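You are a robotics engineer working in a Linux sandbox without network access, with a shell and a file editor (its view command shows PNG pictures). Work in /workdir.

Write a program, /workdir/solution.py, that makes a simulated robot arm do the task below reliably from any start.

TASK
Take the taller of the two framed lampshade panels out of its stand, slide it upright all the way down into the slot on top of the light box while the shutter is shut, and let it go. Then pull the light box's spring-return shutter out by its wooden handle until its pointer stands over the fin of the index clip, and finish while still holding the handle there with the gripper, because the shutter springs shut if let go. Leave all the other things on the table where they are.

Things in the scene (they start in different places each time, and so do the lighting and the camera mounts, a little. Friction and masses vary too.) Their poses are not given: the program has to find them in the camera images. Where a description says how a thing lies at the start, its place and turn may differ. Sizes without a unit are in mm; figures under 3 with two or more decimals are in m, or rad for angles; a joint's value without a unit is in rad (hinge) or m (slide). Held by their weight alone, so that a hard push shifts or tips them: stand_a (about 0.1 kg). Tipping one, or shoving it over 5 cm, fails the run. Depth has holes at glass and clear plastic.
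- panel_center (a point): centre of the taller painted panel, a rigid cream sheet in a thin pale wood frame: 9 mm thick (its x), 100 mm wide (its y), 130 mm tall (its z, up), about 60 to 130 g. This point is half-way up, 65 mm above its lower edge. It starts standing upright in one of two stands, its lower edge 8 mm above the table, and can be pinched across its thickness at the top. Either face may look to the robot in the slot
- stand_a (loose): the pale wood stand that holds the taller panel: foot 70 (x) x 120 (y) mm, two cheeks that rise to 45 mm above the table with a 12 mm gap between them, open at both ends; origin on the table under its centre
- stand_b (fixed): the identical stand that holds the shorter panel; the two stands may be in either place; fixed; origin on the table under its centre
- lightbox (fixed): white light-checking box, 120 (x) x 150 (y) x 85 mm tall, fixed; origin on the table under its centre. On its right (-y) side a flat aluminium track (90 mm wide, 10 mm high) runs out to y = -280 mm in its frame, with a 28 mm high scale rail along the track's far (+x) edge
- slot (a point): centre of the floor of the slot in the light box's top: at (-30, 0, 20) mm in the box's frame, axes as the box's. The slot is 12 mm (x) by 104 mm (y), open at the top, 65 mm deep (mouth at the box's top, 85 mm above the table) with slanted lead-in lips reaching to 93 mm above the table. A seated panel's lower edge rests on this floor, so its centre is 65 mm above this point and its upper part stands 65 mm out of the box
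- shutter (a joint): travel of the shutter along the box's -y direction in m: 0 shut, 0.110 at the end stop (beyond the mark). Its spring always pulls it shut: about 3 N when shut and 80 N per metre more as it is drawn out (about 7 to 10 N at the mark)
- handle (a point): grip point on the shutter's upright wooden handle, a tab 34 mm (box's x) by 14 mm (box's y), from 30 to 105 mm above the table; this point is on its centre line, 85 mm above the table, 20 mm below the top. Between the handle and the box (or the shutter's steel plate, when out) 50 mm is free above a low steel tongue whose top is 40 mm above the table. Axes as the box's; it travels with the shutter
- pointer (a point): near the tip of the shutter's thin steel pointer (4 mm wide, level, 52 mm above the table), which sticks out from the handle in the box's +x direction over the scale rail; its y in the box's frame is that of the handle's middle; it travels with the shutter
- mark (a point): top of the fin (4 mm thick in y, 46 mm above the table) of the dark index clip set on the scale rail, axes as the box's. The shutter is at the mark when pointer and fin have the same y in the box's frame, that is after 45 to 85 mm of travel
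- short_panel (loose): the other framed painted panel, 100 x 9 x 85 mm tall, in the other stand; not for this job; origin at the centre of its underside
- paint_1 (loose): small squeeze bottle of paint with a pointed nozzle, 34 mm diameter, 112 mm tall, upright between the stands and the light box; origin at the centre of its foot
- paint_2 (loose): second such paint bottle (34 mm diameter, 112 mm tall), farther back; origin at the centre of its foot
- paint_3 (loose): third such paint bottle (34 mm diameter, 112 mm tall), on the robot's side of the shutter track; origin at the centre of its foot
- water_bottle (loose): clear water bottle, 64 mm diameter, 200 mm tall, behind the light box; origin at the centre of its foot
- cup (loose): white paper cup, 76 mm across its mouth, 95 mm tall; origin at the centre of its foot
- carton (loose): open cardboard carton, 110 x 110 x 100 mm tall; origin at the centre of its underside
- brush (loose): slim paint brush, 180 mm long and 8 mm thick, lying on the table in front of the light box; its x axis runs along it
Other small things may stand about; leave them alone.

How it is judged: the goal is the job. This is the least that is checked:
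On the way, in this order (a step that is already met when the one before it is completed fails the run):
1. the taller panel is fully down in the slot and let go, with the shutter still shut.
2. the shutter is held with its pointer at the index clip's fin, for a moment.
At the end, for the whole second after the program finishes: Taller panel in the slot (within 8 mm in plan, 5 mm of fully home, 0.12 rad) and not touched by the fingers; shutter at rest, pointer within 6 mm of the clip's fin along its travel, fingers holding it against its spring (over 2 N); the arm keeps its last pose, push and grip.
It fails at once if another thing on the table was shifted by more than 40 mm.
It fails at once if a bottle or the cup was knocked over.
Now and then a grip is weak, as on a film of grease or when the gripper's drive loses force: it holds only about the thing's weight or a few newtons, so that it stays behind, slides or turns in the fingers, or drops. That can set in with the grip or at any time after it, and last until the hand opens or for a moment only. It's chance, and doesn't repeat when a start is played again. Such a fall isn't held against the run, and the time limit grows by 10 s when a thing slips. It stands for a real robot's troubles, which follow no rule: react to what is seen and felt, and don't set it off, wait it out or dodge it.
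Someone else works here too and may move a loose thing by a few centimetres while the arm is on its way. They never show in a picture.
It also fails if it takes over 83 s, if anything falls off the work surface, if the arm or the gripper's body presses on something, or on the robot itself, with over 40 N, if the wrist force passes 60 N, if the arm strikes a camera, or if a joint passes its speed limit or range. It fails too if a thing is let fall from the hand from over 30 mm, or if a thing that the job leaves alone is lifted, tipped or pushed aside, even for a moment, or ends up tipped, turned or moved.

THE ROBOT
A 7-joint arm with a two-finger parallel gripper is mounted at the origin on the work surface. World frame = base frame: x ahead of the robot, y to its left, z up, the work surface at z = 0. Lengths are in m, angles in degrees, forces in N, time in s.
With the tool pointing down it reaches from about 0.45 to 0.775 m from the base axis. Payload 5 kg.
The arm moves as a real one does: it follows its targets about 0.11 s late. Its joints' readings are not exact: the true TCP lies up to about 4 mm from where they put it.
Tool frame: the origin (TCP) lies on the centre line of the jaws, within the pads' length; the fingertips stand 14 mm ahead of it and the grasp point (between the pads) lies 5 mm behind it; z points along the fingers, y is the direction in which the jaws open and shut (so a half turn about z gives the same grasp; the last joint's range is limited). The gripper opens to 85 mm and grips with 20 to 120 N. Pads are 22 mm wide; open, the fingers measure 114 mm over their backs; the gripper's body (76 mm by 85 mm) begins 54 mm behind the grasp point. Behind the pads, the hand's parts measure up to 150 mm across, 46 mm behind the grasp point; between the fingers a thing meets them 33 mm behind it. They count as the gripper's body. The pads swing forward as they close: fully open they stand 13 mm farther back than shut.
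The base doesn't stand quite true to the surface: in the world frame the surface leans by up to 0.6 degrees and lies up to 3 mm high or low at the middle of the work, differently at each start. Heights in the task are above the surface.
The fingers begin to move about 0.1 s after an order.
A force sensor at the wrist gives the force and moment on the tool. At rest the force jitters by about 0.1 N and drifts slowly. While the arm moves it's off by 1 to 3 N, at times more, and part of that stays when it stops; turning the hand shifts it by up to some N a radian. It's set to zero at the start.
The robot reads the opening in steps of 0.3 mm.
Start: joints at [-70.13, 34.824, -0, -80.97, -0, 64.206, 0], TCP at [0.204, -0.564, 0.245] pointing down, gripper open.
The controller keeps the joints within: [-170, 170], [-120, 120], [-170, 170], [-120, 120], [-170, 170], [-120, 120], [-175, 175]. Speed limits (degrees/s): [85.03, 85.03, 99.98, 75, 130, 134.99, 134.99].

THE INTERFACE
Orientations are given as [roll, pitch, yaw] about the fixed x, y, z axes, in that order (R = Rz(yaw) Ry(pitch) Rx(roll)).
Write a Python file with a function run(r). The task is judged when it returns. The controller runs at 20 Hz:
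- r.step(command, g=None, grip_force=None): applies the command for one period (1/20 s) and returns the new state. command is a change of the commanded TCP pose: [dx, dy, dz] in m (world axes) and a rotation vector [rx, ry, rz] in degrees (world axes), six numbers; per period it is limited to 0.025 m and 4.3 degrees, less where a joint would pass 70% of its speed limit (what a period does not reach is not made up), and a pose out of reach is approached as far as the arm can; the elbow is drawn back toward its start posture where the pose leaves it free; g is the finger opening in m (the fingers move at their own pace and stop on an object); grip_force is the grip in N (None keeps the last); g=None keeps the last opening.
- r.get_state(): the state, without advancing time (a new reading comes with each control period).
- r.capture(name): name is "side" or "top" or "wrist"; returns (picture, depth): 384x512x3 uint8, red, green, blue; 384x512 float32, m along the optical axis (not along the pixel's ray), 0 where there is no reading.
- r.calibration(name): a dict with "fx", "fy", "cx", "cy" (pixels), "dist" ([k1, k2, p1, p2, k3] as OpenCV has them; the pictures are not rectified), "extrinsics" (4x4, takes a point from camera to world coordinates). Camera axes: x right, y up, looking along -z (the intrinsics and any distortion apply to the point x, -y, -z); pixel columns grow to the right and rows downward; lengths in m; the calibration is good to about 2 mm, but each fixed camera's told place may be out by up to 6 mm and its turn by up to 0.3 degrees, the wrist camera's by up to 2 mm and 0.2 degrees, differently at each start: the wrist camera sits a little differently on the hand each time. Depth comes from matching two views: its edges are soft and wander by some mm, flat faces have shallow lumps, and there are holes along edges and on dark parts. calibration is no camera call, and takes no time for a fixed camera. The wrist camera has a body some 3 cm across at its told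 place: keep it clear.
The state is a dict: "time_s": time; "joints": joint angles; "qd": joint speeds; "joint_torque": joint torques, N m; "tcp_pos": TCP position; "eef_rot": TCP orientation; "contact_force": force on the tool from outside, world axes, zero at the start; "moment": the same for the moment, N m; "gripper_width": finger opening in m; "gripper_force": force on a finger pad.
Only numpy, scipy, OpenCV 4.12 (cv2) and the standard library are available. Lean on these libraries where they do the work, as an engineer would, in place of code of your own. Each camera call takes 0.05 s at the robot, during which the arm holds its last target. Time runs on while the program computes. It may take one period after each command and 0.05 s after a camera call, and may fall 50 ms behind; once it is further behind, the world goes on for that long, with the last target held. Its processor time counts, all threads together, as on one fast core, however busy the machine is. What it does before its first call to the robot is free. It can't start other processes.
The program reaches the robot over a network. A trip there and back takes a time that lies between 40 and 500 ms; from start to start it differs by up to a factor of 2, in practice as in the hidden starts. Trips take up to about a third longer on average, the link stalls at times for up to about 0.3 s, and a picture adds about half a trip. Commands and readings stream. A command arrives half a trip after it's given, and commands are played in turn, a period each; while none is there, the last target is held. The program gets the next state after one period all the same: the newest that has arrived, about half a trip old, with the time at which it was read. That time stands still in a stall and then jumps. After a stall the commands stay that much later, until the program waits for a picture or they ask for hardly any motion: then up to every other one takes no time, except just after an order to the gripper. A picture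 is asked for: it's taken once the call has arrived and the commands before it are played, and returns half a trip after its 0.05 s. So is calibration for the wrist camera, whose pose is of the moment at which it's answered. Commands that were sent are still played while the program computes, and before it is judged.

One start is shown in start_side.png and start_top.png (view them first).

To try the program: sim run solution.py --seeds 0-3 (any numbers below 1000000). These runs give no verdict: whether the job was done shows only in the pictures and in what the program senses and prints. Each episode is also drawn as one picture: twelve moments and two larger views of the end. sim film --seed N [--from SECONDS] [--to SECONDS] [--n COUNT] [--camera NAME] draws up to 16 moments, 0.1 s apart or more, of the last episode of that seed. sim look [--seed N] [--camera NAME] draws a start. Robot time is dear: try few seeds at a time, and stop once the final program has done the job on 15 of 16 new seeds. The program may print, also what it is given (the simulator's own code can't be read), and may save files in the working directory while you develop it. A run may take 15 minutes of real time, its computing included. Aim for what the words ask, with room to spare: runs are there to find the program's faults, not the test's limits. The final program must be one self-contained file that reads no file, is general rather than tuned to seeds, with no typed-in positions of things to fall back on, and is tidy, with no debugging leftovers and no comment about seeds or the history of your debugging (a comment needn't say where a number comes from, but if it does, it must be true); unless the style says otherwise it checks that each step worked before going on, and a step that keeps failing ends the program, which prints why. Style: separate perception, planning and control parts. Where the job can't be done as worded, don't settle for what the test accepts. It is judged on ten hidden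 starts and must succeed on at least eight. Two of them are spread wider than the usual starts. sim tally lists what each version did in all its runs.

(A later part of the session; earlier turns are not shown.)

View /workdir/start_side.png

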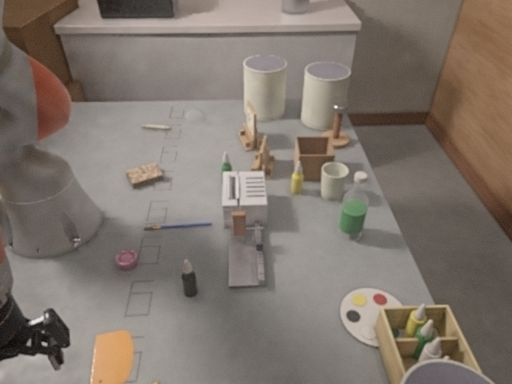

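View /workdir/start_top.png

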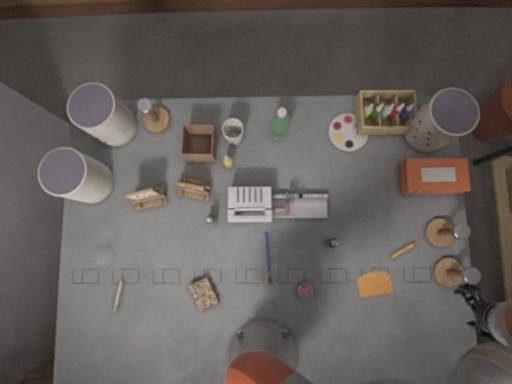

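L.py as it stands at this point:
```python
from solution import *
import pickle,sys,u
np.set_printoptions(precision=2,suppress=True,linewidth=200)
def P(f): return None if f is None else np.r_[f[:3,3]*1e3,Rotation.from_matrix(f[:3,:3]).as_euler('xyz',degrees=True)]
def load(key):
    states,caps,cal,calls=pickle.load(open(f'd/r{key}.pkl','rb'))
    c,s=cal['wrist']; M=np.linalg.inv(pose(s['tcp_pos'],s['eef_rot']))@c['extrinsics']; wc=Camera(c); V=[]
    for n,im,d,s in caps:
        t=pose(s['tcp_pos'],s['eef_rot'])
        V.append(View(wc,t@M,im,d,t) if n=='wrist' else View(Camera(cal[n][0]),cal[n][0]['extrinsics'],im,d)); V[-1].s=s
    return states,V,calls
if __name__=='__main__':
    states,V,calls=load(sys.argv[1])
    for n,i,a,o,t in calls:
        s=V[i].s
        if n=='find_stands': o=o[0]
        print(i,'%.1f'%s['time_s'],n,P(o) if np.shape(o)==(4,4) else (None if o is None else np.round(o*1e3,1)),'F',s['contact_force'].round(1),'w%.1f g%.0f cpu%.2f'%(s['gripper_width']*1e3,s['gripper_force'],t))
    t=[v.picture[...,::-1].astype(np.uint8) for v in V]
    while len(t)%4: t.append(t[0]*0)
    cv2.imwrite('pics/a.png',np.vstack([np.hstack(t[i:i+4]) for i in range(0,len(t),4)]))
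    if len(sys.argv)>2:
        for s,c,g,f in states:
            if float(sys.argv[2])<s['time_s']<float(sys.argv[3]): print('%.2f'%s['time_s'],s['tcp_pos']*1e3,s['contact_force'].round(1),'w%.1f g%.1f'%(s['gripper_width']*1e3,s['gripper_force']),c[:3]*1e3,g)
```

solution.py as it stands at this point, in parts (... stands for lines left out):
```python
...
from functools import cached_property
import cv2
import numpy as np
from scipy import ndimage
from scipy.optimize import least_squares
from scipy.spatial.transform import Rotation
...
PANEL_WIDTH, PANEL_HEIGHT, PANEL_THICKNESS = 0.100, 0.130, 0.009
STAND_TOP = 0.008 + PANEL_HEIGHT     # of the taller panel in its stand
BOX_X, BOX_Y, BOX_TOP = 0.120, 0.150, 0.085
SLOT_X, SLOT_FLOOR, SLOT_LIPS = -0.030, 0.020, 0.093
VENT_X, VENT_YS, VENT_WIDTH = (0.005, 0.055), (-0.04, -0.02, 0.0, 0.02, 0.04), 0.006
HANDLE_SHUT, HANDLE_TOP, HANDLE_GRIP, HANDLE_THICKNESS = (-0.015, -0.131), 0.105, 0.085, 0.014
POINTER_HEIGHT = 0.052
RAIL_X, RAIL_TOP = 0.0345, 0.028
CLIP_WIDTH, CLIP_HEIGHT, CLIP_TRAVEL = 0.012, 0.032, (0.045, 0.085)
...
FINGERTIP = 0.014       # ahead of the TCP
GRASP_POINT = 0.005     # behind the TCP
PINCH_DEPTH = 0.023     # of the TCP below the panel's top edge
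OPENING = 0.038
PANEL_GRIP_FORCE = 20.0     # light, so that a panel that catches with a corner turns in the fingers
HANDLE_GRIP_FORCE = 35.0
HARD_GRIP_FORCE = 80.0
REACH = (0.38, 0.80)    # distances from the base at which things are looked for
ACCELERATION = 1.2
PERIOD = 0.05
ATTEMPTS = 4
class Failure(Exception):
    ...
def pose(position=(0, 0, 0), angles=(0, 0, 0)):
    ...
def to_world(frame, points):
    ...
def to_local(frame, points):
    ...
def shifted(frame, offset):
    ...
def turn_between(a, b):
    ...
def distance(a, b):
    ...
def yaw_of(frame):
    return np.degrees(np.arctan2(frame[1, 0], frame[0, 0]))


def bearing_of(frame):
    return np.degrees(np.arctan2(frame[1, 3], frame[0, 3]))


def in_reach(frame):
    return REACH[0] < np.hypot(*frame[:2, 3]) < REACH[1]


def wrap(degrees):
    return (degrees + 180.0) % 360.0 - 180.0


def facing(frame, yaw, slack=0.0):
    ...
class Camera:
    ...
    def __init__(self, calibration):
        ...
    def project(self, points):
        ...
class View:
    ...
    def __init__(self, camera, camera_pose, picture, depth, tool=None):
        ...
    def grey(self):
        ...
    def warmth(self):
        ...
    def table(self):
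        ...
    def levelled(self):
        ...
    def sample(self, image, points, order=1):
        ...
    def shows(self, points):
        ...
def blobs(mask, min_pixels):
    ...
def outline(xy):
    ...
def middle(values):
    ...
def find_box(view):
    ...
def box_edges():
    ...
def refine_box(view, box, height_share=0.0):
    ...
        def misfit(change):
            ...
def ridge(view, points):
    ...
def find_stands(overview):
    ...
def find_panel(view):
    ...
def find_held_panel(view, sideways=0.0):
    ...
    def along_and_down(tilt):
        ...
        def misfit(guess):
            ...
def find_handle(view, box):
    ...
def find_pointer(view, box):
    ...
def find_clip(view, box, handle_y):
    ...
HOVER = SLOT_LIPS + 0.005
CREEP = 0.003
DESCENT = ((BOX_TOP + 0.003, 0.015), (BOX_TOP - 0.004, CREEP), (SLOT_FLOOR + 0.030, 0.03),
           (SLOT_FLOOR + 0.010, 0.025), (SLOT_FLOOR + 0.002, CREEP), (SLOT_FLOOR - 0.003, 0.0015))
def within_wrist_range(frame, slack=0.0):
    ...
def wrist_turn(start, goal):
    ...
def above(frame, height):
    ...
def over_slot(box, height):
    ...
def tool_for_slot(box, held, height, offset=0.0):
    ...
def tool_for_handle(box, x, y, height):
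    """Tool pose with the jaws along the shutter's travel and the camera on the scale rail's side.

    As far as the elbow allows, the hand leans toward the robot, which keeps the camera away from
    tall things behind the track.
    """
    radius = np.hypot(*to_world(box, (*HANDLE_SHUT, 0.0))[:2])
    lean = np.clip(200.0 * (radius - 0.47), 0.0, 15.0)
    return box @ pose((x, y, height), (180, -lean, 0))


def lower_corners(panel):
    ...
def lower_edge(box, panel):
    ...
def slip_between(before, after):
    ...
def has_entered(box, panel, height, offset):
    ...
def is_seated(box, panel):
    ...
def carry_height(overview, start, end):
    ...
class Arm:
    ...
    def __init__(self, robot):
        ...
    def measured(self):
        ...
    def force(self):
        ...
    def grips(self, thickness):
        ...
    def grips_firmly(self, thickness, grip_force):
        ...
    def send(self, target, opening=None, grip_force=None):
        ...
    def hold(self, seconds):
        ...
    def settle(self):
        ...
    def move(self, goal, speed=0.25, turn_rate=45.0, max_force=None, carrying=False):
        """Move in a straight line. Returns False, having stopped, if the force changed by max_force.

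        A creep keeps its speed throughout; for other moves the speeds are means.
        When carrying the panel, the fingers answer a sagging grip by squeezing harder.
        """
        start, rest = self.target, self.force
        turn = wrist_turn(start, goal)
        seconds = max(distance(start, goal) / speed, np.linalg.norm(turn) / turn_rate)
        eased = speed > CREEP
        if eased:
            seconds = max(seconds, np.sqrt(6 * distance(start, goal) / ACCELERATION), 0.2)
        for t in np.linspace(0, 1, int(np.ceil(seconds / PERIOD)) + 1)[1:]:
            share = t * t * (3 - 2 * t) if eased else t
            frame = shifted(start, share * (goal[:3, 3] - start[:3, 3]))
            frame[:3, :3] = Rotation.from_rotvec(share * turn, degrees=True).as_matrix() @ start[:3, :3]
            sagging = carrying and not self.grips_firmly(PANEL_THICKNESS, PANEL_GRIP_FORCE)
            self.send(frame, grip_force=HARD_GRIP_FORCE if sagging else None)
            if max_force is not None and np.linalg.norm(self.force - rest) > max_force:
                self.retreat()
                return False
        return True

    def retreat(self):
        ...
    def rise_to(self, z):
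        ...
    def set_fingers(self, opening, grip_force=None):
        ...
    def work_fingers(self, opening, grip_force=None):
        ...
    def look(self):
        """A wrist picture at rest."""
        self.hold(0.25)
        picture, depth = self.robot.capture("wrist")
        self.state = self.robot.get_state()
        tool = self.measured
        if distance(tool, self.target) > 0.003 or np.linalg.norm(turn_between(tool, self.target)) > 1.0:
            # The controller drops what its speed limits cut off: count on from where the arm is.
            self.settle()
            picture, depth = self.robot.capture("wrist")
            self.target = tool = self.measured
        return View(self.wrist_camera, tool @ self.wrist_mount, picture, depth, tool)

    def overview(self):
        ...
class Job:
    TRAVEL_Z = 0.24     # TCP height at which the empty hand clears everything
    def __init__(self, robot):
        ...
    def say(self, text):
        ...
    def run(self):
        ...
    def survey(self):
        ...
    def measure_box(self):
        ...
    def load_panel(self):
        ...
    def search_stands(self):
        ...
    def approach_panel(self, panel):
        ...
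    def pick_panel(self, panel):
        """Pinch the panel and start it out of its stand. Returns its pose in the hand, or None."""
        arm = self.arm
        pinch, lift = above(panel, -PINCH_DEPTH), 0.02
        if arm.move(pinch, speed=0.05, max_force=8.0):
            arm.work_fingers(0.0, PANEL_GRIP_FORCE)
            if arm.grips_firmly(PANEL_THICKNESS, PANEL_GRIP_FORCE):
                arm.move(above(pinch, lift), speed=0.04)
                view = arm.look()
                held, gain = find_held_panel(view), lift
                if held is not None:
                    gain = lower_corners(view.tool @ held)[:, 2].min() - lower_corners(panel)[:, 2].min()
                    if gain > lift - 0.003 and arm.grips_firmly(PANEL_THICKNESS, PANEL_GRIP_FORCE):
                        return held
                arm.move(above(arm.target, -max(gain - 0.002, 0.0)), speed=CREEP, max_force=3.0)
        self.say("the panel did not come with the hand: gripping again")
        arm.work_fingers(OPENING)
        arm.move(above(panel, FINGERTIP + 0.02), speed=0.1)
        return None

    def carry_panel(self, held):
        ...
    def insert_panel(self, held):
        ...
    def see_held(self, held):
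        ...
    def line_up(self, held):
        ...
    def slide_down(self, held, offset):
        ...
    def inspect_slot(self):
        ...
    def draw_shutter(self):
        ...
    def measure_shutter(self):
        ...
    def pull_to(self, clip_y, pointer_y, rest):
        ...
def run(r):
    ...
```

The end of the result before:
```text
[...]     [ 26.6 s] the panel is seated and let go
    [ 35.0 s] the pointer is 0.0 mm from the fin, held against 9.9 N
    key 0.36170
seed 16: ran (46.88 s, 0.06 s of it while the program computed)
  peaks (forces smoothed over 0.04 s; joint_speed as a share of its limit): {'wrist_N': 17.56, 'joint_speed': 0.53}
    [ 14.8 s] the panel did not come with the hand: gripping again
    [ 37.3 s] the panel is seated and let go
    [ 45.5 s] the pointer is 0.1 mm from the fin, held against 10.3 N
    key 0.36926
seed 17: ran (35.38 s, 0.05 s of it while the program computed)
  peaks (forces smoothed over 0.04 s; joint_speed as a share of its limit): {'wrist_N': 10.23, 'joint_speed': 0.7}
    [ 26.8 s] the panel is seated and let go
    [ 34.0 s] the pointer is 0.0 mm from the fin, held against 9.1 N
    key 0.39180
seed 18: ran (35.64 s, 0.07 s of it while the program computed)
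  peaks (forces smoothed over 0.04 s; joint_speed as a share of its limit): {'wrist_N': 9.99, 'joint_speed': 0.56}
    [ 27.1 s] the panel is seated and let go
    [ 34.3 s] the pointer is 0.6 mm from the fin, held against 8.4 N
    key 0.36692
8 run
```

```bash
cd /workdir; python3 L.py 0.39792 7.9 9.6 | awk 'NR<9 || NR>20' ; python3 L.py 0.36926 7.7 11 | awk 'NR<10 || NR>20'| cut -c1-130; python3 - <<'E'
from L import *
st,V,c=load('0.39180'); lim=np.array([85,85,100,75,130,135,135])
for s,cm,*_ in st:
    q=abs(s['qd'])/lim
    if q.max()>.6: print(s['time_s'],q.round(2),cm)
E
```

```text
0 0.2 find_box [632.43 -52.42  -0.07   0.15   0.12  -3.2 ] F [ 0. -0.  0.] w85.5 g0 cpu0.02
0 0.2 find_stands [ 416.87  270.78  139.25 -179.87   -0.14   83.8 ] F [ 0. -0.  0.] w85.5 g0 cpu0.13
1 3.2 find_box [624.32 -58.16   2.36  -0.21   0.34  -4.61] F [0.4 0.4 0.1] w85.5 g0 cpu0.03
1 3.2 refine_box [623.95 -59.91   2.51  -0.21   0.33  -5.45] F [0.4 0.4 0.1] w85.5 g0 cpu0.07
2 5.2 find_panel [ 408.78  251.81  142.09 -179.7     0.1    82.21] F [0.3 0.5 0.2] w37.9 g0 cpu0.03
3 6.2 find_panel [ 408.31  252.01  142.22 -179.7     0.09   82.17] F [0.2 0.7 0.1] w37.9 g0 cpu0.03
4 9.0 find_held_panel [-1.5   0.   -3.    0.    0.04  0.  ] F [ 0.3  0.4 -0.2] w8.9 g2 cpu0.02
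5 10.7 find_panel [ 406.19  252.11  142.27 -179.71    0.09   82.26] F [ 0.3  0.5 -0. ] w37.9 g0 cpu0.04
16 34.0 find_handle [ -15.3 -131.5] F [ 0.2 -0.8 -0.1] w37.9 g0 cpu0.03
16 34.0 find_clip -177.7 F [ 0.2 -0.8 -0.1] w37.9 g0 cpu0.02
17 38.2 find_pointer -178.7 F [-0.5  6.4  1.1] w13.5 g37 cpu0.01
8.13 [408.13 252.03 119.23] [ 0.4  0.5 -0.3] w8.9 g4.6 [0.   0.   0.56] None
8.18 [408.17 251.96 119.22] [ 0.3  0.5 -0.2] w8.9 g2.5 [0.01 0.   1.52] None
8.23 [408.12 251.97 119.29] [ 0.3  0.6 -0.4] w8.9 g2.3 [0.01 0.   2.24] None
8.28 [408.12 251.97 119.77] [ 0.1  0.7 -0.8] w8.9 g2.3 [0.01 0.   2.72] None
8.33 [408.11 251.93 120.91] [ 0.4  0.9 -1. ] w8.9 g2.2 [0.02 0.   2.96] None
8.38 [408.11 251.96 122.77] [ 0.2  0.9 -0.9] w8.9 g2.0 [0.02 0.   2.96] None
8.43 [408.11 251.96 125.19] [ 0.8  1.  -0.3] w8.9 g1.9 [0.01 0.   2.72] None
8.48 [408.16 251.97 127.96] [ 0.2  0.6 -0.5] w8.9 g1.7 [0.01 0.   2.24] None
8.53 [408.2  252.06 130.83] [ 0.3  0.7 -0.4] w8.9 g1.5 [0.01 0.   1.52] None
8.58 [408.28 252.01 133.56] [ 0.3  0.6 -0.3] w8.9 g2.0 [0.   0.   0.56] None
8.63 [408.22 252.02 135.87] [0.7 0.6 0.5] w8.9 g2.2 [0. 0. 0.] None
8.68 [408.28 252.05 137.4 ] [0.5 0.6 0.5] w8.9 g2.3 [0. 0. 0.] None
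8.73 [408.28 252.01 138.61] [0.4 0.5 0.5] w8.9 g2.3 [0. 0. 0.] None
8.78 [408.26 252.02 139.02] [0.2 0.6 0.1] w8.9 g2.3 [0. 0. 0.] None
8.82 [408.24 252.02 139.13] [ 0.3  0.5 -0.2] w8.9 g2.3 [0. 0. 0.] None
9.03 [408.26 252.   139.19] [ 0.3  0.5 -0.2] w8.9 g2.3 [0. 0. 0.] 0.038
9.08 [408.28 252.04 139.22] [ 0.2  0.5 -0.2] w8.9 g2.3 [0. 0. 0.] None
9.14 [408.24 252.04 139.21] [ 0.3  0.5 -0.1] w8.9 g2.3 [0. 0. 0.] None
9.19 [408.24 252.05 139.22] [0.3 0.6 0. ] w10.3 g0.0 [0. 0. 0.] None
9.24 [408.26 251.99 139.2 ] [0.3 0.4 0. ] w17.2 g0.0 [0. 0. 0.] None
9.29 [408.26 252.01 139.2 ] [ 0.4  0.5 -0. ] w24.7 g0.0 [0. 0. 0.] None
9.34 [408.25 252.   139.21] [0.4 0.5 0. ] w32.1 g0.0 [0. 0. 0.] None
9.39 [408.27 252.02 139.22] [0.3 0.3 0.1] w37.6 g0.0 [0. 0. 0.] None
9.43 [408.25 252.   139.22] [ 0.4  0.3 -0.1] w37.9 g0.0 [0. 0. 0.] None
9.49 [408.27 252.01 139.21] [ 0.4  0.5 -0.1] w37.9 g0.0 [0. 0. 0.] None
9.53 [408.29 252.   139.23] [0.3 0.4 0.1] w37.9 g0.0 [0. 0. 0.] None
0 0.2 find_box [617.14 -20.2    2.19  -0.41   0.01  -2.33] F [-0.  0.  0.] w85.5 g0 cpu0.02
0 0.2 find_stands [ 483.35  247.03  138.34 -179.98    0.41   88.48] F [-0.  0.  0.] w85.5 g0 cpu0.13
1 3.4 find_box [619.64 -14.13   6.23  -0.4    0.02  -3.89] F [-0.6 -0.1 -0. ] w85.5 g0 cpu0.03
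1 3.4 refine_box [618.38 -16.04   6.27  -0.4    0.03  -3.22] F [-0.6 -0.1 -0. ] w85.5 g0 cpu0.07
2 5.1 find_panel [489.2  241.88 143.12 179.98   0.33  85.61] F [-0.5 -0.1 -0.1] w37.9 g0 cpu0.03
3 6.1 find_panel [489.29 242.65 143.18 179.97   0.33  85.7 ] F [-0.6  0.1 -0.1] w37.9 g0 cpu0.04
4 8.9 find_held_panel [ -0.94   0.   -22.87   0.     0.05   0.  ] F [-0.6 -0.  -0.7] w8.9 g9 cpu0.04
5 16.7 find_panel [488.26 242.36 143.29 179.96   0.34  85.79] F [-0.5  0.  -0. ] w37.9 g0 cpu0.03
6 19.4 find_held_panel [ -0.94   0.   -22.81   0.    -0.21   0.  ] F [-0.6  0.  -0.6] w8.6 g24 cpu0.04
16 39.9 find_handle [ -18.3 -131.9] F [1.2 0.9 0.4] w37.9 g0 cpu0.04
16 39.9 find_clip -215.2 F [1.2 0.9 0.4] w37.9 g0 cpu0.02
17 45.5 find_pointer -215.1 F [-8.1 11.7  9.6] w13.5 g38 cpu0.01
7.72 [489.31 242.5  120.24] [-0.5  0.   1. ] w8.6 g23.9 [0. 0. 0.] None
7.78 [489.29 242.49 120.22] [-0.5  0.1  0.9] w8.6 g23.9 [0. 0. 0.] None
7.93 [489.33 242.47 120.23] [-0.6  0.1  0.3] w8.9 g10.6 [-0.    0.    0.47] None
7.98 [489.29 242.51 120.25] [-0.5  0.1  0.1] w8.9 g9.2 [-0.    0.01  1.28] None
8.03 [489.28 242.46 120.25] [-0.6  0.1 -0.8] w8.9 g9.0 [-0.    0.01  1.91] None
8.08 [489.26 242.47 120.49] [-0.7  0.2 -1.3] w8.9 g9.0 [-0.    0.01  2.36] None
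8.12 [489.2  242.46 121.08] [-0.6  0.2 -1.4] w8.9 g9.0 [-0.    0.02  2.63] None
8.18 [489.18 242.45 122.34] [-0.6 -0.2 -1.1] w8.9 g9.0 [-0.    0.02  2.72] None
8.23 [489.2  242.49 124.56] [-0.5 -0.2 -0.7] w8.9 g9.0 [-0.    0.02  2.63] None
8.28 [489.19 242.52 126.9 ] [-0.9 -0.2 -0.6] w8.9 g9.0 [-0.    0.01  2.36] None
8.33 [489.18 242.53 129.46] [-1.4  0.3 -0.6] w8.9 g9.0 [-0.    0.01  1.91] None
8.38 [489.28 242.53 131.69] [-0.5 -0.1 -0.2] w8.9 g9.0 [-0.    0.01  1.28] None
8.43 [489.28 242.57 134.19] [-0.9 -0.1 -0.4] w8.9 g9.0 [-0.    0.    0.47] None
8.48 [489.22 242.6  136.75] [-0.8  0.2 -0.6] w8.9 g9.0 [0. 0. 0.] None
8.53 [489.31 242.58 138.25] [-0.9 -0.1 -0.5] w8.9 g9.0 [0. 0. 0.] None
8.58 [489.28 242.63 139.5 ] [-0.7  0.2 -0.2] w8.9 g9.0 [0. 0. 0.] None
8.63 [489.33 242.59 140.  ] [-0.6  0.2 -0.4] w8.9 g9.0 [0. 0. 0.] None
8.68 [489.3  242.59 140.15] [-0.6  0.  -0.6] w8.9 g9.0 [0. 0. 0.] None
8.92 [489.26 242.59 140.2 ] [-0.7  0.1 -0.7] w8.9 g9.0 [ 0.   -0.   -0.15] None
8.97 [489.27 242.55 140.21] [-0.6  0.  -0.7] w8.9 g9.0 [ 0.   -0.   -0.15] None
9.03 [489.28 242.54 140.17] [-0.6  0.2 -0.6] w8.9 g9.0 [ 0.   -0.   -0.15] None
9.07 [489.29 242.59 140.13] [-0.6  0.2 -0.6] w8.9 g9.0 [ 0.   -0.   -0.15] None
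9.12 [489.26 242.57 140.02] [-0.6  0.2 -0.6] w8.9 g9.0 [ 0.   -0.   -0.15] None
9.18 [489.28 242.57 139.88] [-0.6  0.1 -0.6] w8.9 g9.0 [ 0.   -0.   -0.15] None
9.22 [489.26 242.58 139.74] [-0.7  0.2 -0.7] w8.9 g9.0 [ 0.   -0.   -0.15] None
9.28 [489.25 242.57 139.54] [-0.6 -0.  -0.8] w8.9 g9.0 [ 0.   -0.   -0.15] None
9.32 [489.24 242.59 139.4 ] [-0.7 -0.  -0.4] w8.9 g9.0 [ 0.   -0.   -0.15] None
9.38 [489.24 242.56 139.26] [-0.6  0.2 -0.6] w8.9 g9.0 [ 0.   -0.   -0.15] None
9.43 [489.24 242.61 139.12] [-0.6  0.2 -0.6] w8.9 g9.0 [ 0.   -0.   -0.15] None
9.47 [489.26 242.57 139.  ] [-0.6  0.3 -0.5] w8.9 g9.0 [ 0.   -0.   -0.15] None
9.53 [489.26 242.53 138.82] [-0.6  0.1 -0.6] w8.9 g9.0 [ 0.   -0.   -0.15] None
9.57 [489.27 242.58 138.69] [-0.6  0.2 -0.5] w8.9 g9.0 [ 0.   -0.   -0.15] None
9.62 [489.22 242.6  138.51] [-0.5  0.2 -0.6] w8.9 g9.0 [ 0.   -0.   -0.15] None
9.68 [489.23 242.58 138.35] [-0.6  0.  -0.7] w8.9 g9.0 [ 0.   -0.   -0.15] None
9.72 [489.23 242.56 138.21] [-0.8  0.2 -0.6] w8.9 g9.0 [ 0.   -0.   -0.15] None
9.78 [489.25 242.57 138.05] [-0.6  0.  -0.6] w8.9 g9.0 [ 0.   -0.   -0.15] None
9.82 [489.26 242.59 137.94] [-0.5  0.  -0.6] w8.9 g9.0 [ 0.   -0.   -0.15] None
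9.88 [489.31 242.51 137.79] [-0.4  0.  -0.5] w8.9 g9.0 [ 0.   -0.   -0.15] None
9.92 [489.26 242.6  137.65] [-0.6  0.1 -0.4] w8.9 g9.0 [ 0.   -0.   -0.15] None
9.97 [489.25 242.55 137.48] [-0.6  0.2 -0.6] w8.9 g9.0 [ 0.   -0.   -0.15] None
10.03 [489.26 242.58 137.3 ] [-0.6  0.1 -0.5] w8.9 g9.0 [ 0.   -0.   -0.15] None
10.07 [489.22 242.57 137.13] [-0.6  0.2 -0.7] w8.9 g9.0 [ 0.   -0.   -0.15] None
10.12 [489.26 242.56 137.04] [-0.7  0.  -0.6] w8.9 g9.0 [ 0.   -0.   -0.15] None
10.18 [489.24 242.52 136.85] [-0.7  0.1 -0.6] w8.9 g9.0 [ 0.   -0.   -0.15] None
10.22 [489.26 242.61 136.74] [-0.6  0.1 -0.8] w8.9 g9.0 [ 0.   -0.   -0.15] None
10.28 [489.28 242.58 136.55] [-0.6 -0.1 -0.6] w8.9 g9.0 [ 0.   -0.   -0.15] None
10.32 [489.22 242.61 136.46] [-0.6  0.  -0.5] w8.9 g9.0 [ 0.   -0.   -0.15] None
10.37 [489.23 242.59 136.3 ] [-0.5  0.1 -0.7] w8.9 g9.0 [ 0.   -0.   -0.15] None
10.42 [489.24 242.55 136.13] [-0.7  0.2 -0.6] w8.9 g9.0 [ 0.   -0.   -0.15] None
10.47 [489.24 242.59 135.97] [-0.5  0.3 -0.7] w8.9 g9.0 [ 0.   -0.   -0.15] None
10.52 [489.26 242.57 135.85] [-0.5  0.2 -0.7] w8.9 g9.0 [ 0.   -0.   -0.15] None
10.57 [489.27 242.53 135.66] [-0.6  0.1 -0.5] w8.9 g9.0 [ 0.   -0.   -0.15] None
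10.62 [489.26 242.54 135.5 ] [-0.6  0.  -0.6] w8.9 g9.0 [ 0.   -0.   -0.15] None
10.67 [489.24 242.56 135.4 ] [-0.6  0.1 -0.6] w8.9 g9.0 [ 0.   -0.   -0.15] None
10.72 [489.24 242.54 135.23] [-0.5  0.1 -0.5] w8.9 g9.0 [ 0.   -0.   -0.15] None
10.77 [489.24 242.56 135.11] [-0.5  0.1 -0.6] w8.9 g9.0 [ 0.   -0.   -0.15] None
10.82 [489.25 242.52 134.89] [-0.7  0.2 -0.4] w8.9 g9.0 [ 0.   -0.   -0.15] None
10.88 [489.26 242.51 134.78] [-0.5  0.2 -0.3] w8.9 g9.0 [ 0.   -0.   -0.15] None
10.92 [489.25 242.57 134.68] [-0.6  0.2 -0.3] w8.9 g9.0 [ 0.   -0.   -0.15] None
10.97 [489.21 242.51 134.4 ] [-0.7 -0.  -0.4] w8.9 g9.0 [ 0.   -0.   -0.15] None
3.8 [0.31 0.37 0.01 0.64 0.04 0.12 0.17] [ 0.01  0.01  0.    0.   -0.    0.09]
3.85 [0.3  0.38 0.   0.68 0.04 0.14 0.16] [ 0.01  0.01  0.    0.   -0.    0.09]
3.9 [0.28 0.39 0.01 0.69 0.04 0.14 0.15] [ 0.01  0.01  0.    0.   -0.    0.09]
3.95 [0.26 0.38 0.01 0.7  0.04 0.15 0.14] [ 0.01  0.01  0.    0.   -0.    0.08]
3.9917 [0.25 0.38 0.01 0.7  0.04 0.15 0.13] [ 0.01  0.01  0.    0.   -0.    0.08]
4.0417 [0.23 0.38 0.01 0.7  0.04 0.15 0.12] [ 0.01  0.01  0.    0.   -0.    0.08]
4.1 [0.22 0.37 0.   0.7  0.03 0.16 0.1 ] [ 0.01  0.01  0.    0.   -0.    0.07]
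4.15 [0.21 0.36 0.   0.7  0.03 0.16 0.09] [ 0.01  0.01  0.    0.   -0.    0.06]
4.2 [0.2  0.36 0.   0.7  0.03 0.16 0.08] [ 0.01  0.01  0.    0.   -0.    0.05]
4.25 [0.2  0.35 0.02 0.69 0.02 0.16 0.07] [ 0.01  0.01  0.    0.   -0.    0.04]
4.3 [0.19 0.32 0.03 0.65 0.01 0.15 0.05] [ 0.    0.    0.    0.   -0.    0.03]
10.3083 [0.1  0.31 0.01 0.62 0.01 0.14 0.05] [-0.01 -0.01  0.   -0.    0.01 -0.19]
10.3583 [0.12 0.34 0.01 0.67 0.01 0.15 0.05] [-0.01 -0.01  0.   -0.    0.01 -0.21]
10.4083 [0.13 0.36 0.01 0.69 0.01 0.16 0.06] [-0.01 -0.01  0.   -0.    0.01 -0.22]
10.4583 [0.14 0.36 0.02 0.7  0.01 0.16 0.07] [-0.01 -0.01  0.   -0.    0.01 -0.22]
10.5 [0.14 0.37 0.02 0.7  0.01 0.15 0.07] [-0.01 -0.01  0.   -0.    0.01 -0.23]
10.5583 [0.15 0.38 0.02 0.7  0.01 0.15 0.08] [-0.01 -0.01  0.   -0.    0.01 -0.23]
10.6083 [0.16 0.38 0.03 0.7  0.01 0.15 0.09] [-0.01 -0.01  0.   -0.    0.01 -0.23]
10.6583 [0.17 0.39 0.03 0.7  0.02 0.15 0.1 ] [-0.01 -0.01  0.   -0.    0.01 -0.22]
10.7083 [0.19 0.39 0.03 0.7  0.02 0.14 0.11] [-0.01 -0.01  0.   -0.    0.01 -0.22]
10.7583 [0.2  0.4  0.04 0.7  0.02 0.14 0.12] [-0.01 -0.01  0.   -0.    0.01 -0.21]
10.8083 [0.21 0.4  0.05 0.69 0.02 0.13 0.13] [-0.01 -0.01  0.   -0.    0.01 -0.19]
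10.8583 [0.21 0.38 0.05 0.65 0.02 0.12 0.14] [-0.01 -0.01  0.   -0.    0.   -0.18]
10.9083 [0.21 0.36 0.05 0.6  0.02 0.11 0.14] [-0.01 -0.01  0.   -0.    0.   -0.16]
```

```bash
cd /workdir; python3 - <<'E'
s=open('solution.py').read()
def rep(a,b):
    global s
    assert s.count(a)==1,(a,s.count(a)); s=s.replace(a,b)
rep("distance(tool, self.target) > 0.003 or np.linalg.norm(turn_between(tool, self.target)) > 1.0:","distance(tool, self.target) > 0.0004 or np.linalg.norm(turn_between(tool, self.target)) > 0.15:")
rep("# The controller drops what its speed limits cut off: count on from where the arm is.","# Either the arm was still moving, or the controller has dropped what its speed limits\n            # cut off: wait, and count on from where the arm is.")
rep('''        turn = wrist_turn(start, goal)
''','''        turn = wrist_turn(start, goal)
        stretch = max(radius_of(start), radius_of(goal))    # a stretched elbow has to turn faster
        speed = min(speed, np.interp(stretch, (0.62, 0.77), (0.25, 0.14)))
''')
rep('''def in_reach(frame):
    return REACH[0] < np.hypot(*frame[:2, 3]) < REACH[1]
''','''def radius_of(frame):
    return np.hypot(*frame[:2, 3])


def in_reach(frame):
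    return REACH[0] < radius_of(frame) < REACH[1]
''')
rep("radius = np.hypot(*to_world(box, (*HANDLE_SHUT, 0.0))[:2])","radius = radius_of(box @ pose((*HANDLE_SHUT, 0.0)))")
rep('''                arm.move(above(pinch, lift), speed=0.04)''','''                arm.move(above(pinch, lift), speed=0.04)''')
open('solution.py','w').write(s)
E
python3 - <<'E'
from L import *
import glob,os
for fn in sorted(glob.glob('d/r*.pkl'),key=os.path.getmtime)[-8:]:
    k=fn[3:-4]; st,V,calls=load(k)
    S=[c for c in calls if c[0]=='find_stands'][0][3]; F=[c for c in calls if c[0]=='find_panel']; B=[c[3] for c in calls if c[0]=='refine_box']
    print(k,'r %.2f'%radius_of(F[0][3]),'moved',round(min(distance(s,F[0][3]) for s in S)*1e3),round(distance(F[0][3],F[1][3])*1e3,1),'nones',[c[0] for c in calls if c[3] is None],
      'held y',[round(float(c[3][1,3]*1e3),1) for c in calls if c[0]=='find_held_panel'],'seated',(to_local(B[-1],F[-1][3][:3,3])*1e3).round(1),'J',np.abs([s['joints'] for s,*_ in st]).max(0).round())
E
cat solution.py | sed -n '/^# Control/,$p'
```

```text
0.36806 r 0.66 moved 6 0.6 nones [] held y [-0.5, 0.8, 0.6, 0.6, 0.6, 0.6, 0.6, 0.6, 0.6] seated [-29.6  -0.8 149.5] J [ 70.  51.  14. 112.   9.  71. 115.]
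0.38199 r 0.67 moved 10 1.0 nones [] held y [0.0, 1.1, 1.3, 1.3, 1.3, 1.4, 1.3, 1.3, 1.3] seated [-29.2  -1.2 149.8] J [ 70.  52.  20. 102.   7.  72. 113.]
0.35865 r 0.63 moved 14 0.6 nones [] held y [0.1, 1.3, 1.1, 1.1, 1.1, 1.1, 1.1, 1.0, 1.1] seated [-30.3  -0.9 150. ] J [ 70.  48.  14. 113.   9.  68. 123.]
0.39792 r 0.48 moved 21 0.5 nones [] held y [0.0, 0.0, 1.6, 1.8, 1.8, 1.6, 1.6, 1.6, 1.6, 1.6] seated [-30.1  -1.6 149.9] J [ 70.  46.  17. 108.  11.  67. 131.]
0.36170 r 0.53 moved 10 0.5 nones [] held y [0.0, -0.7, -0.6, -0.6, -0.6, -0.6, -0.7, -0.7, -0.9] seated [-29.9  -0.7 150.1] J [ 70.  38.  14. 112.  10.  64. 111.]
0.39180 r 0.69 moved 13 0.9 nones [] held y [-0.6, 0.5, 0.5, 0.4, 0.4, 0.3, 0.3, 0.3, 0.3] seated [-30.5   0.  149.7] J [ 70.  54.  12. 115.   7.  75. 111.]
0.36692 r 0.63 moved 14 0.5 nones [] held y [-0.4, 1.0, 1.0, 1.0, 1.0, 1.0, 1.0, 1.0, 1.0] seated [-30.3  -0.9 149.5] J [ 70.  47.  12. 113.   7.  69. 136.]
0.36926 r 0.55 moved 9 0.8 nones [] held y [0.0, 0.0, 0.6, 0.6, 0.6, 0.6, 0.6, 0.6, 0.6, 0.6] seated [-30.1  -1.8 149.9] J [ 70.  44.  17. 102.  11.  66. 123.]
# Control
# --------------------------------------------------------------------------------------------

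class Arm:
    """Streams smooth straight moves to the robot and takes pictures at rest."""

    def __init__(self, robot):
        self.robot = robot
        self.state = robot.get_state()
        self.target = self.measured
        wrist, top = robot.calibration("wrist"), robot.calibration("top")
        self.wrist_camera, self.top_camera = Camera(wrist), Camera(top)
        self.wrist_mount = np.linalg.inv(self.measured) @ np.asarray(wrist["extrinsics"])
        self.top_pose = np.asarray(top["extrinsics"])

    @property
    def measured(self):
        return pose(self.state["tcp_pos"], self.state["eef_rot"])

    @property
    def force(self):
        return np.asarray(self.state["contact_force"], float)

    def grips(self, thickness):
        return abs(self.state["gripper_width"] - thickness) < 0.003

    def grips_firmly(self, thickness, grip_force):
        return self.grips(thickness) and self.state["gripper_force"] > 0.6 * grip_force

    def send(self, target, opening=None, grip_force=None):
        change = np.r_[target[:3, 3] - self.target[:3, 3], turn_between(self.target, target)]
        self.state = self.robot.step(change, opening, grip_force)
        self.target = target

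    def hold(self, seconds):
        for _ in range(round(seconds / PERIOD)):
            self.send(self.target)

    def settle(self):
        """Wait until all commands are played, whatever the link's delay, and read the state."""
        self.hold(0.25)
        self.robot.calibration("wrist")     # answered only after the commands before it
        self.state = self.robot.get_state()

    def move(self, goal, speed=0.25, turn_rate=45.0, max_force=None, carrying=False):
        """Move in a straight line. Returns False, having stopped, if the force changed by max_force.

        A creep keeps its speed throughout; for other moves the speeds are means.
        When carrying the panel, the fingers answer a sagging grip by squeezing harder.
        """
        start, rest = self.target, self.force
        turn = wrist_turn(start, goal)
        stretch = max(radius_of(start), radius_of(goal))    # a stretched elbow has to turn faster
        speed = min(speed, np.interp(stretch, (0.62, 0.77), (0.25, 0.14)))
        seconds = max(distance(start, goal) / speed, np.linalg.norm(turn) / turn_rate)
        eased = speed > CREEP
        if eased:
            seconds = max(seconds, np.sqrt(6 * distance(start, goal) / ACCELERATION), 0.2)
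        for t in np.linspace(0, 1, int(np.ceil(seconds / PERIOD)) + 1)[1:]:
            share = t * t * (3 - 2 * t) if eased else t
            frame = shifted(start, share * (goal[:3, 3] - start[:3, 3]))
            frame[:3, :3] = Rotation.from_rotvec(share * turn, degrees=True).as_matrix() @ start[:3, :3]
            sagging = carrying and not self.grips_firmly(PANEL_THICKNESS, PANEL_GRIP_FORCE)
            self.send(frame, grip_force=HARD_GRIP_FORCE if sagging else None)
            if max_force is not None and np.linalg.norm(self.force - rest) > max_force:
                self.retreat()
                return False
        return True

    def retreat(self):
        """Go back at once to where the arm was last seen, undoing the commands still on their way."""
        start, goal = self.target, self.measured
        for share in np.linspace(0, 1, int(distance(start, goal) / 0.005) + 2)[1:]:
            self.send(shifted(start, share * (goal[:3, 3] - start[:3, 3])))

    def rise_to(self, z):
        if self.target[2, 3] < z:
            self.move(shifted(self.target, (0, 0, z - self.target[2, 3])), speed=0.15)

    def set_fingers(self, opening, grip_force=None):
        self.send(self.target, opening, grip_force)

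    def work_fingers(self, opening, grip_force=None):
        """Open or close, and wait for the fingers."""
        self.set_fingers(opening, grip_force)
        self.hold(0.25)
        self.settle()

    def look(self):
        """A wrist picture at rest."""
        self.hold(0.25)
        picture, depth = self.robot.capture("wrist")
        self.state = self.robot.get_state()
        tool = self.measured
        if distance(tool, self.target) > 0.0004 or np.linalg.norm(turn_between(tool, self.target)) > 0.15:
            # Either the arm was still moving, or the controller has dropped what its speed limits
            # cut off: wait, and count on from where the arm is.
            self.settle()
            picture, depth = self.robot.capture("wrist")
            self.target = tool = self.measured
        return View(self.wrist_camera, tool @ self.wrist_mount, picture, depth, tool)

    def overview(self):
        picture, depth = self.robot.capture("top")
        self.state = self.robot.get_state()
        return View(self.top_camera, self.top_pose, picture, depth)


# --------------------------------------------------------------------------------------------
# The job
# --------------------------------------------------------------------------------------------

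class Job:
    TRAVEL_Z = 0.24     # TCP height at which the empty hand clears everything

    def __init__(self, robot):
        self.arm = Arm(robot)
        self.overview = self.box = self.stands = None

    def say(self, text):
        print(f"[{self.arm.state['time_s']:5.1f} s] {text}")

    def run(self):
        self.survey()
        self.measure_box()
        self.load_panel()
        self.draw_shutter()

    def survey(self):
        """Find the box and the stands roughly, from above."""
        for _ in range(ATTEMPTS):
            self.overview = self.arm.overview()
            self.box, self.stands = find_box(self.overview), find_stands(self.overview)
            if self.box is not None and self.stands:
                return
        raise Failure(f"the {'light box is' if self.box is None else 'stands are'} not to be seen")

    def measure_box(self):
        for attempt in range(ATTEMPTS):
            self.arm.move(over_slot(self.box, self.TRAVEL_Z) @ pose((-0.015 * attempt, 0, 0)))
            view = self.arm.look()
            rough = find_box(view)
            fitted = None if rough is None else refine_box(view, rough, height_share=0.5)
            if fitted is not None:
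                self.box = fitted
                return
        raise Failure("the light box's top could not be measured")

    # ---- the panel

    def load_panel(self):
        panel = None
        for _ in range(ATTEMPTS + 1):
            if panel is None:
                panel = self.search_stands()
            panel = self.approach_panel(panel)
            held = self.pick_panel(panel)
            if held is None:
                continue
            held = self.carry_panel(held)
            if held is not None:
                self.insert_panel(held)
            self.arm.work_fingers(OPENING)
            panel = self.inspect_slot()
            if panel is not None and is_seated(self.box, panel):
                self.say("the panel is seated and let go")
                return
            self.say("the panel is not home in the slot")
        raise Failure("the panel could not be brought into the slot")

    def search_stands(self):
        """Look at the stands from close by until the taller panel is seen."""
        self.arm.set_fingers(OPENING)
        self.arm.rise_to(self.TRAVEL_Z - 0.01)
        for stand in self.stands:
            self.arm.move(above(within_wrist_range(stand), self.TRAVEL_Z - STAND_TOP))
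            panel = find_panel(self.arm.look())
            if panel is not None:
                return within_wrist_range(panel)
        raise Failure("the taller panel stands nowhere; lying flat it is too wide for the gripper")

    def approach_panel(self, panel):
        """Bring the fingertips just above the panel's top edge, following it if it has been moved."""
        arm = self.arm
        clearance = 0.018
        for _ in range(2 * ATTEMPTS):
            goal = above(panel, FINGERTIP + clearance)
            if np.linalg.norm((goal - arm.target)[:2, 3]) > 0.06:
                arm.rise_to(self.TRAVEL_Z)
                arm.move(shifted(goal, (0, 0, arm.target[2, 3] - goal[2, 3])))
            arm.move(goal, speed=0.15)
            seen = find_panel(arm.look())
            if seen is None:
                if clearance > 0.1:
                    raise Failure("the panel is not standing where it can be pinched")
                clearance += 0.05
                continue
            seen = within_wrist_range(facing(seen, yaw_of(goal)), slack=8.0)
            if clearance < 0.02 and distance(seen, panel) < 0.005 and abs(turn_between(seen, panel)[2]) < 4:
                return seen
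            panel, clearance = seen, 0.018
        raise Failure("the panel does not stay in place")

    def pick_panel(self, panel):
        """Pinch the panel and start it out of its stand. Returns its pose in the hand, or None."""
        arm = self.arm
        pinch, lift = above(panel, -PINCH_DEPTH), 0.02
        if arm.move(pinch, speed=0.05, max_force=8.0):
            arm.work_fingers(0.0, PANEL_GRIP_FORCE)
            if arm.grips_firmly(PANEL_THICKNESS, PANEL_GRIP_FORCE):
                arm.move(above(pinch, lift), speed=0.04)
                view = arm.look()
                held, gain = find_held_panel(view), lift
                if held is not None:
                    gain = lower_corners(view.tool @ held)[:, 2].min() - lower_corners(panel)[:, 2].min()
                    if gain > lift - 0.003 and arm.grips_firmly(PANEL_THICKNESS, PANEL_GRIP_FORCE):
                        return held
                arm.move(above(arm.target, -max(gain - 0.002, 0.0)), speed=CREEP, max_force=3.0)
        self.say("the panel did not come with the hand: gripping again")
        arm.work_fingers(OPENING)
        arm.move(above(panel, FINGERTIP + 0.02), speed=0.1)
        return None

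    def carry_panel(self, held):
        """Take the panel to just above the slot. Returns its pose in the hand, or None if it is lost."""
        arm = self.arm
        arrival = tool_for_slot(self.box, held, carry_height(self.overview, arm.target, self.box))
        arm.move(above(arm.target, arrival[2, 3] - arm.target[2, 3]), speed=0.15, carrying=True)
        arm.move(arrival, carrying=True)
        return self.line_up(held)

    def insert_panel(self, held):
        """Slide the lined-up panel down until it is home or has left the fingers."""
        arm = self.arm
        for offset in (0.0, 0.0015, -0.0015, 0.003, -0.003):    # along the slot, whose ends have no lips
            arm.set_fingers(None, PANEL_GRIP_FORCE)
            held = self.slide_down(held, offset)
            if held is None or is_seated(self.box, arm.measured @ held):
                return
            self.say("the panel is caught: backing off")
            rise = HOVER - lower_edge(self.box, arm.target @ held)
            arm.move(shifted(arm.target, rise * self.box[:3, 2]), speed=0.04)
            held = self.line_up(held)
            if held is None:
                return
        raise Failure("the panel does not go down the slot; it is still in the hand")

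    def see_held(self, held):
        """Look at the hand. Returns the view and the panel's pose in the hand (None if it has gone)."""
        view = self.arm.look()
        if not self.arm.grips(PANEL_THICKNESS):
            self.say("the panel has slipped out of the fingers")
            return view, None
        seen = find_held_panel(view, held[1, 3])
        if seen is None:
            return view, held
        if slip_between(held, seen) > 0.002:
            self.say(f"the panel has slipped {1000 * slip_between(held, seen):.0f} mm in the fingers")
        return view, seen

    def line_up(self, held):
        """Bring the lower edge just above the lips, measuring panel and box in the same picture."""
        for _ in range(ATTEMPTS):
            view, held = self.see_held(held)
            if held is None:
                return None
            fitted = refine_box(view, self.box)
            if fitted is not None:
                self.box = fitted
            goal = tool_for_slot(self.box, held, HOVER)
            error = np.abs(lower_corners(goal @ held) - lower_corners(view.tool @ held)).max(axis=0)
            self.arm.move(goal, speed=0.08, turn_rate=20.0, carrying=True)
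            if np.all(error < (0.004, 0.004, 0.025)):
                break
        return held

    def slide_down(self, held, offset):
        """Lower the panel stage by stage until something bears it. Returns its pose in the hand, or None."""
        arm = self.arm
        for height, speed in DESCENT:
            if lower_edge(self.box, arm.target @ held) < height:
                continue
            rest, limit = arm.force, 5.0 if speed > CREEP else 3.0
            free = arm.move(tool_for_slot(self.box, held, height, offset), speed=speed, max_force=limit)
            view, held = self.see_held(held)
            if held is None or not free or (arm.force - rest)[2] > limit:
                break
            if not has_entered(self.box, view.tool @ held, height, offset):
                break
        return held

    def inspect_slot(self):
        """Withdraw the open hand and see where the panel stands; None if it is not in view."""
        self.arm.rise_to(self.TRAVEL_Z - 0.03)
        for _ in range(2):
            panel = find_panel(self.arm.look())
            if panel is not None:
                return within_wrist_range(panel)
        return None

    # ---- the shutter

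    def draw_shutter(self):
        arm = self.arm
        for _ in range(ATTEMPTS):
            handle, clip_y = self.measure_shutter()
            # Gripping a little to the outside draws the shutter off its stop instead of pressing it.
            grip = tool_for_handle(self.box, handle[0], handle[1] - 0.003, HANDLE_GRIP - GRASP_POINT)
            arm.move(above(grip, 0.055), speed=0.12)
            if arm.move(grip, speed=0.05, max_force=8.0):
                arm.settle()
                rest = arm.force
                arm.work_fingers(0.0, HANDLE_GRIP_FORCE)
                if arm.grips(HANDLE_THICKNESS) and self.pull_to(clip_y, handle[1] - 0.003, rest):
                    return
            self.say("the shutter is not held at the clip: gripping again")
            arm.move(grip, speed=0.05)
            arm.work_fingers(OPENING)
            arm.move(above(grip, 0.055), speed=0.1)
        raise Failure("the shutter could not be held at the clip")

    def measure_shutter(self):
        """The handle's x and y and the clip's y in the box's frame, seen from above the track."""
        arm = self.arm
        for attempt in range(ATTEMPTS):
            x, y = HANDLE_SHUT
            arm.move(tool_for_handle(self.box, x - 0.01 * attempt, y - 0.03, 0.19))
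            view = arm.look()
            handle = find_handle(view, self.box)
            clip_y = None if handle is None else find_clip(view, self.box, handle[1])
            if clip_y is not None:
                return handle, clip_y
        raise Failure("the shutter's handle or the index clip is not to be seen")

    def pull_to(self, clip_y, pointer_y, rest):
        """Draw the gripped handle until the pointer is seen over the clip and the spring is felt."""
        arm = self.arm
        along = self.box[:3, 1]
        for _ in range(ATTEMPTS):
            if not arm.move(shifted(arm.target, (clip_y - pointer_y) * along), speed=0.04, max_force=30.0):
                return False
            pointer_y = find_pointer(arm.look(), self.box)
            pull = (arm.force - rest) @ along
            if pointer_y is None or not arm.grips_firmly(HANDLE_THICKNESS, HANDLE_GRIP_FORCE) or pull < 3.0:
                return False
            if abs(pointer_y - clip_y) < 0.0015:
                self.say(f"the pointer is {1000 * abs(pointer_y - clip_y):.1f} mm from the fin, "
                         f"held against {pull:.1f} N")
                return True
        return False


def run(r):
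    job = Job(r)
    try:
        job.run()
    except Failure as failure:
        job.say(f"stopped: {failure}")
```

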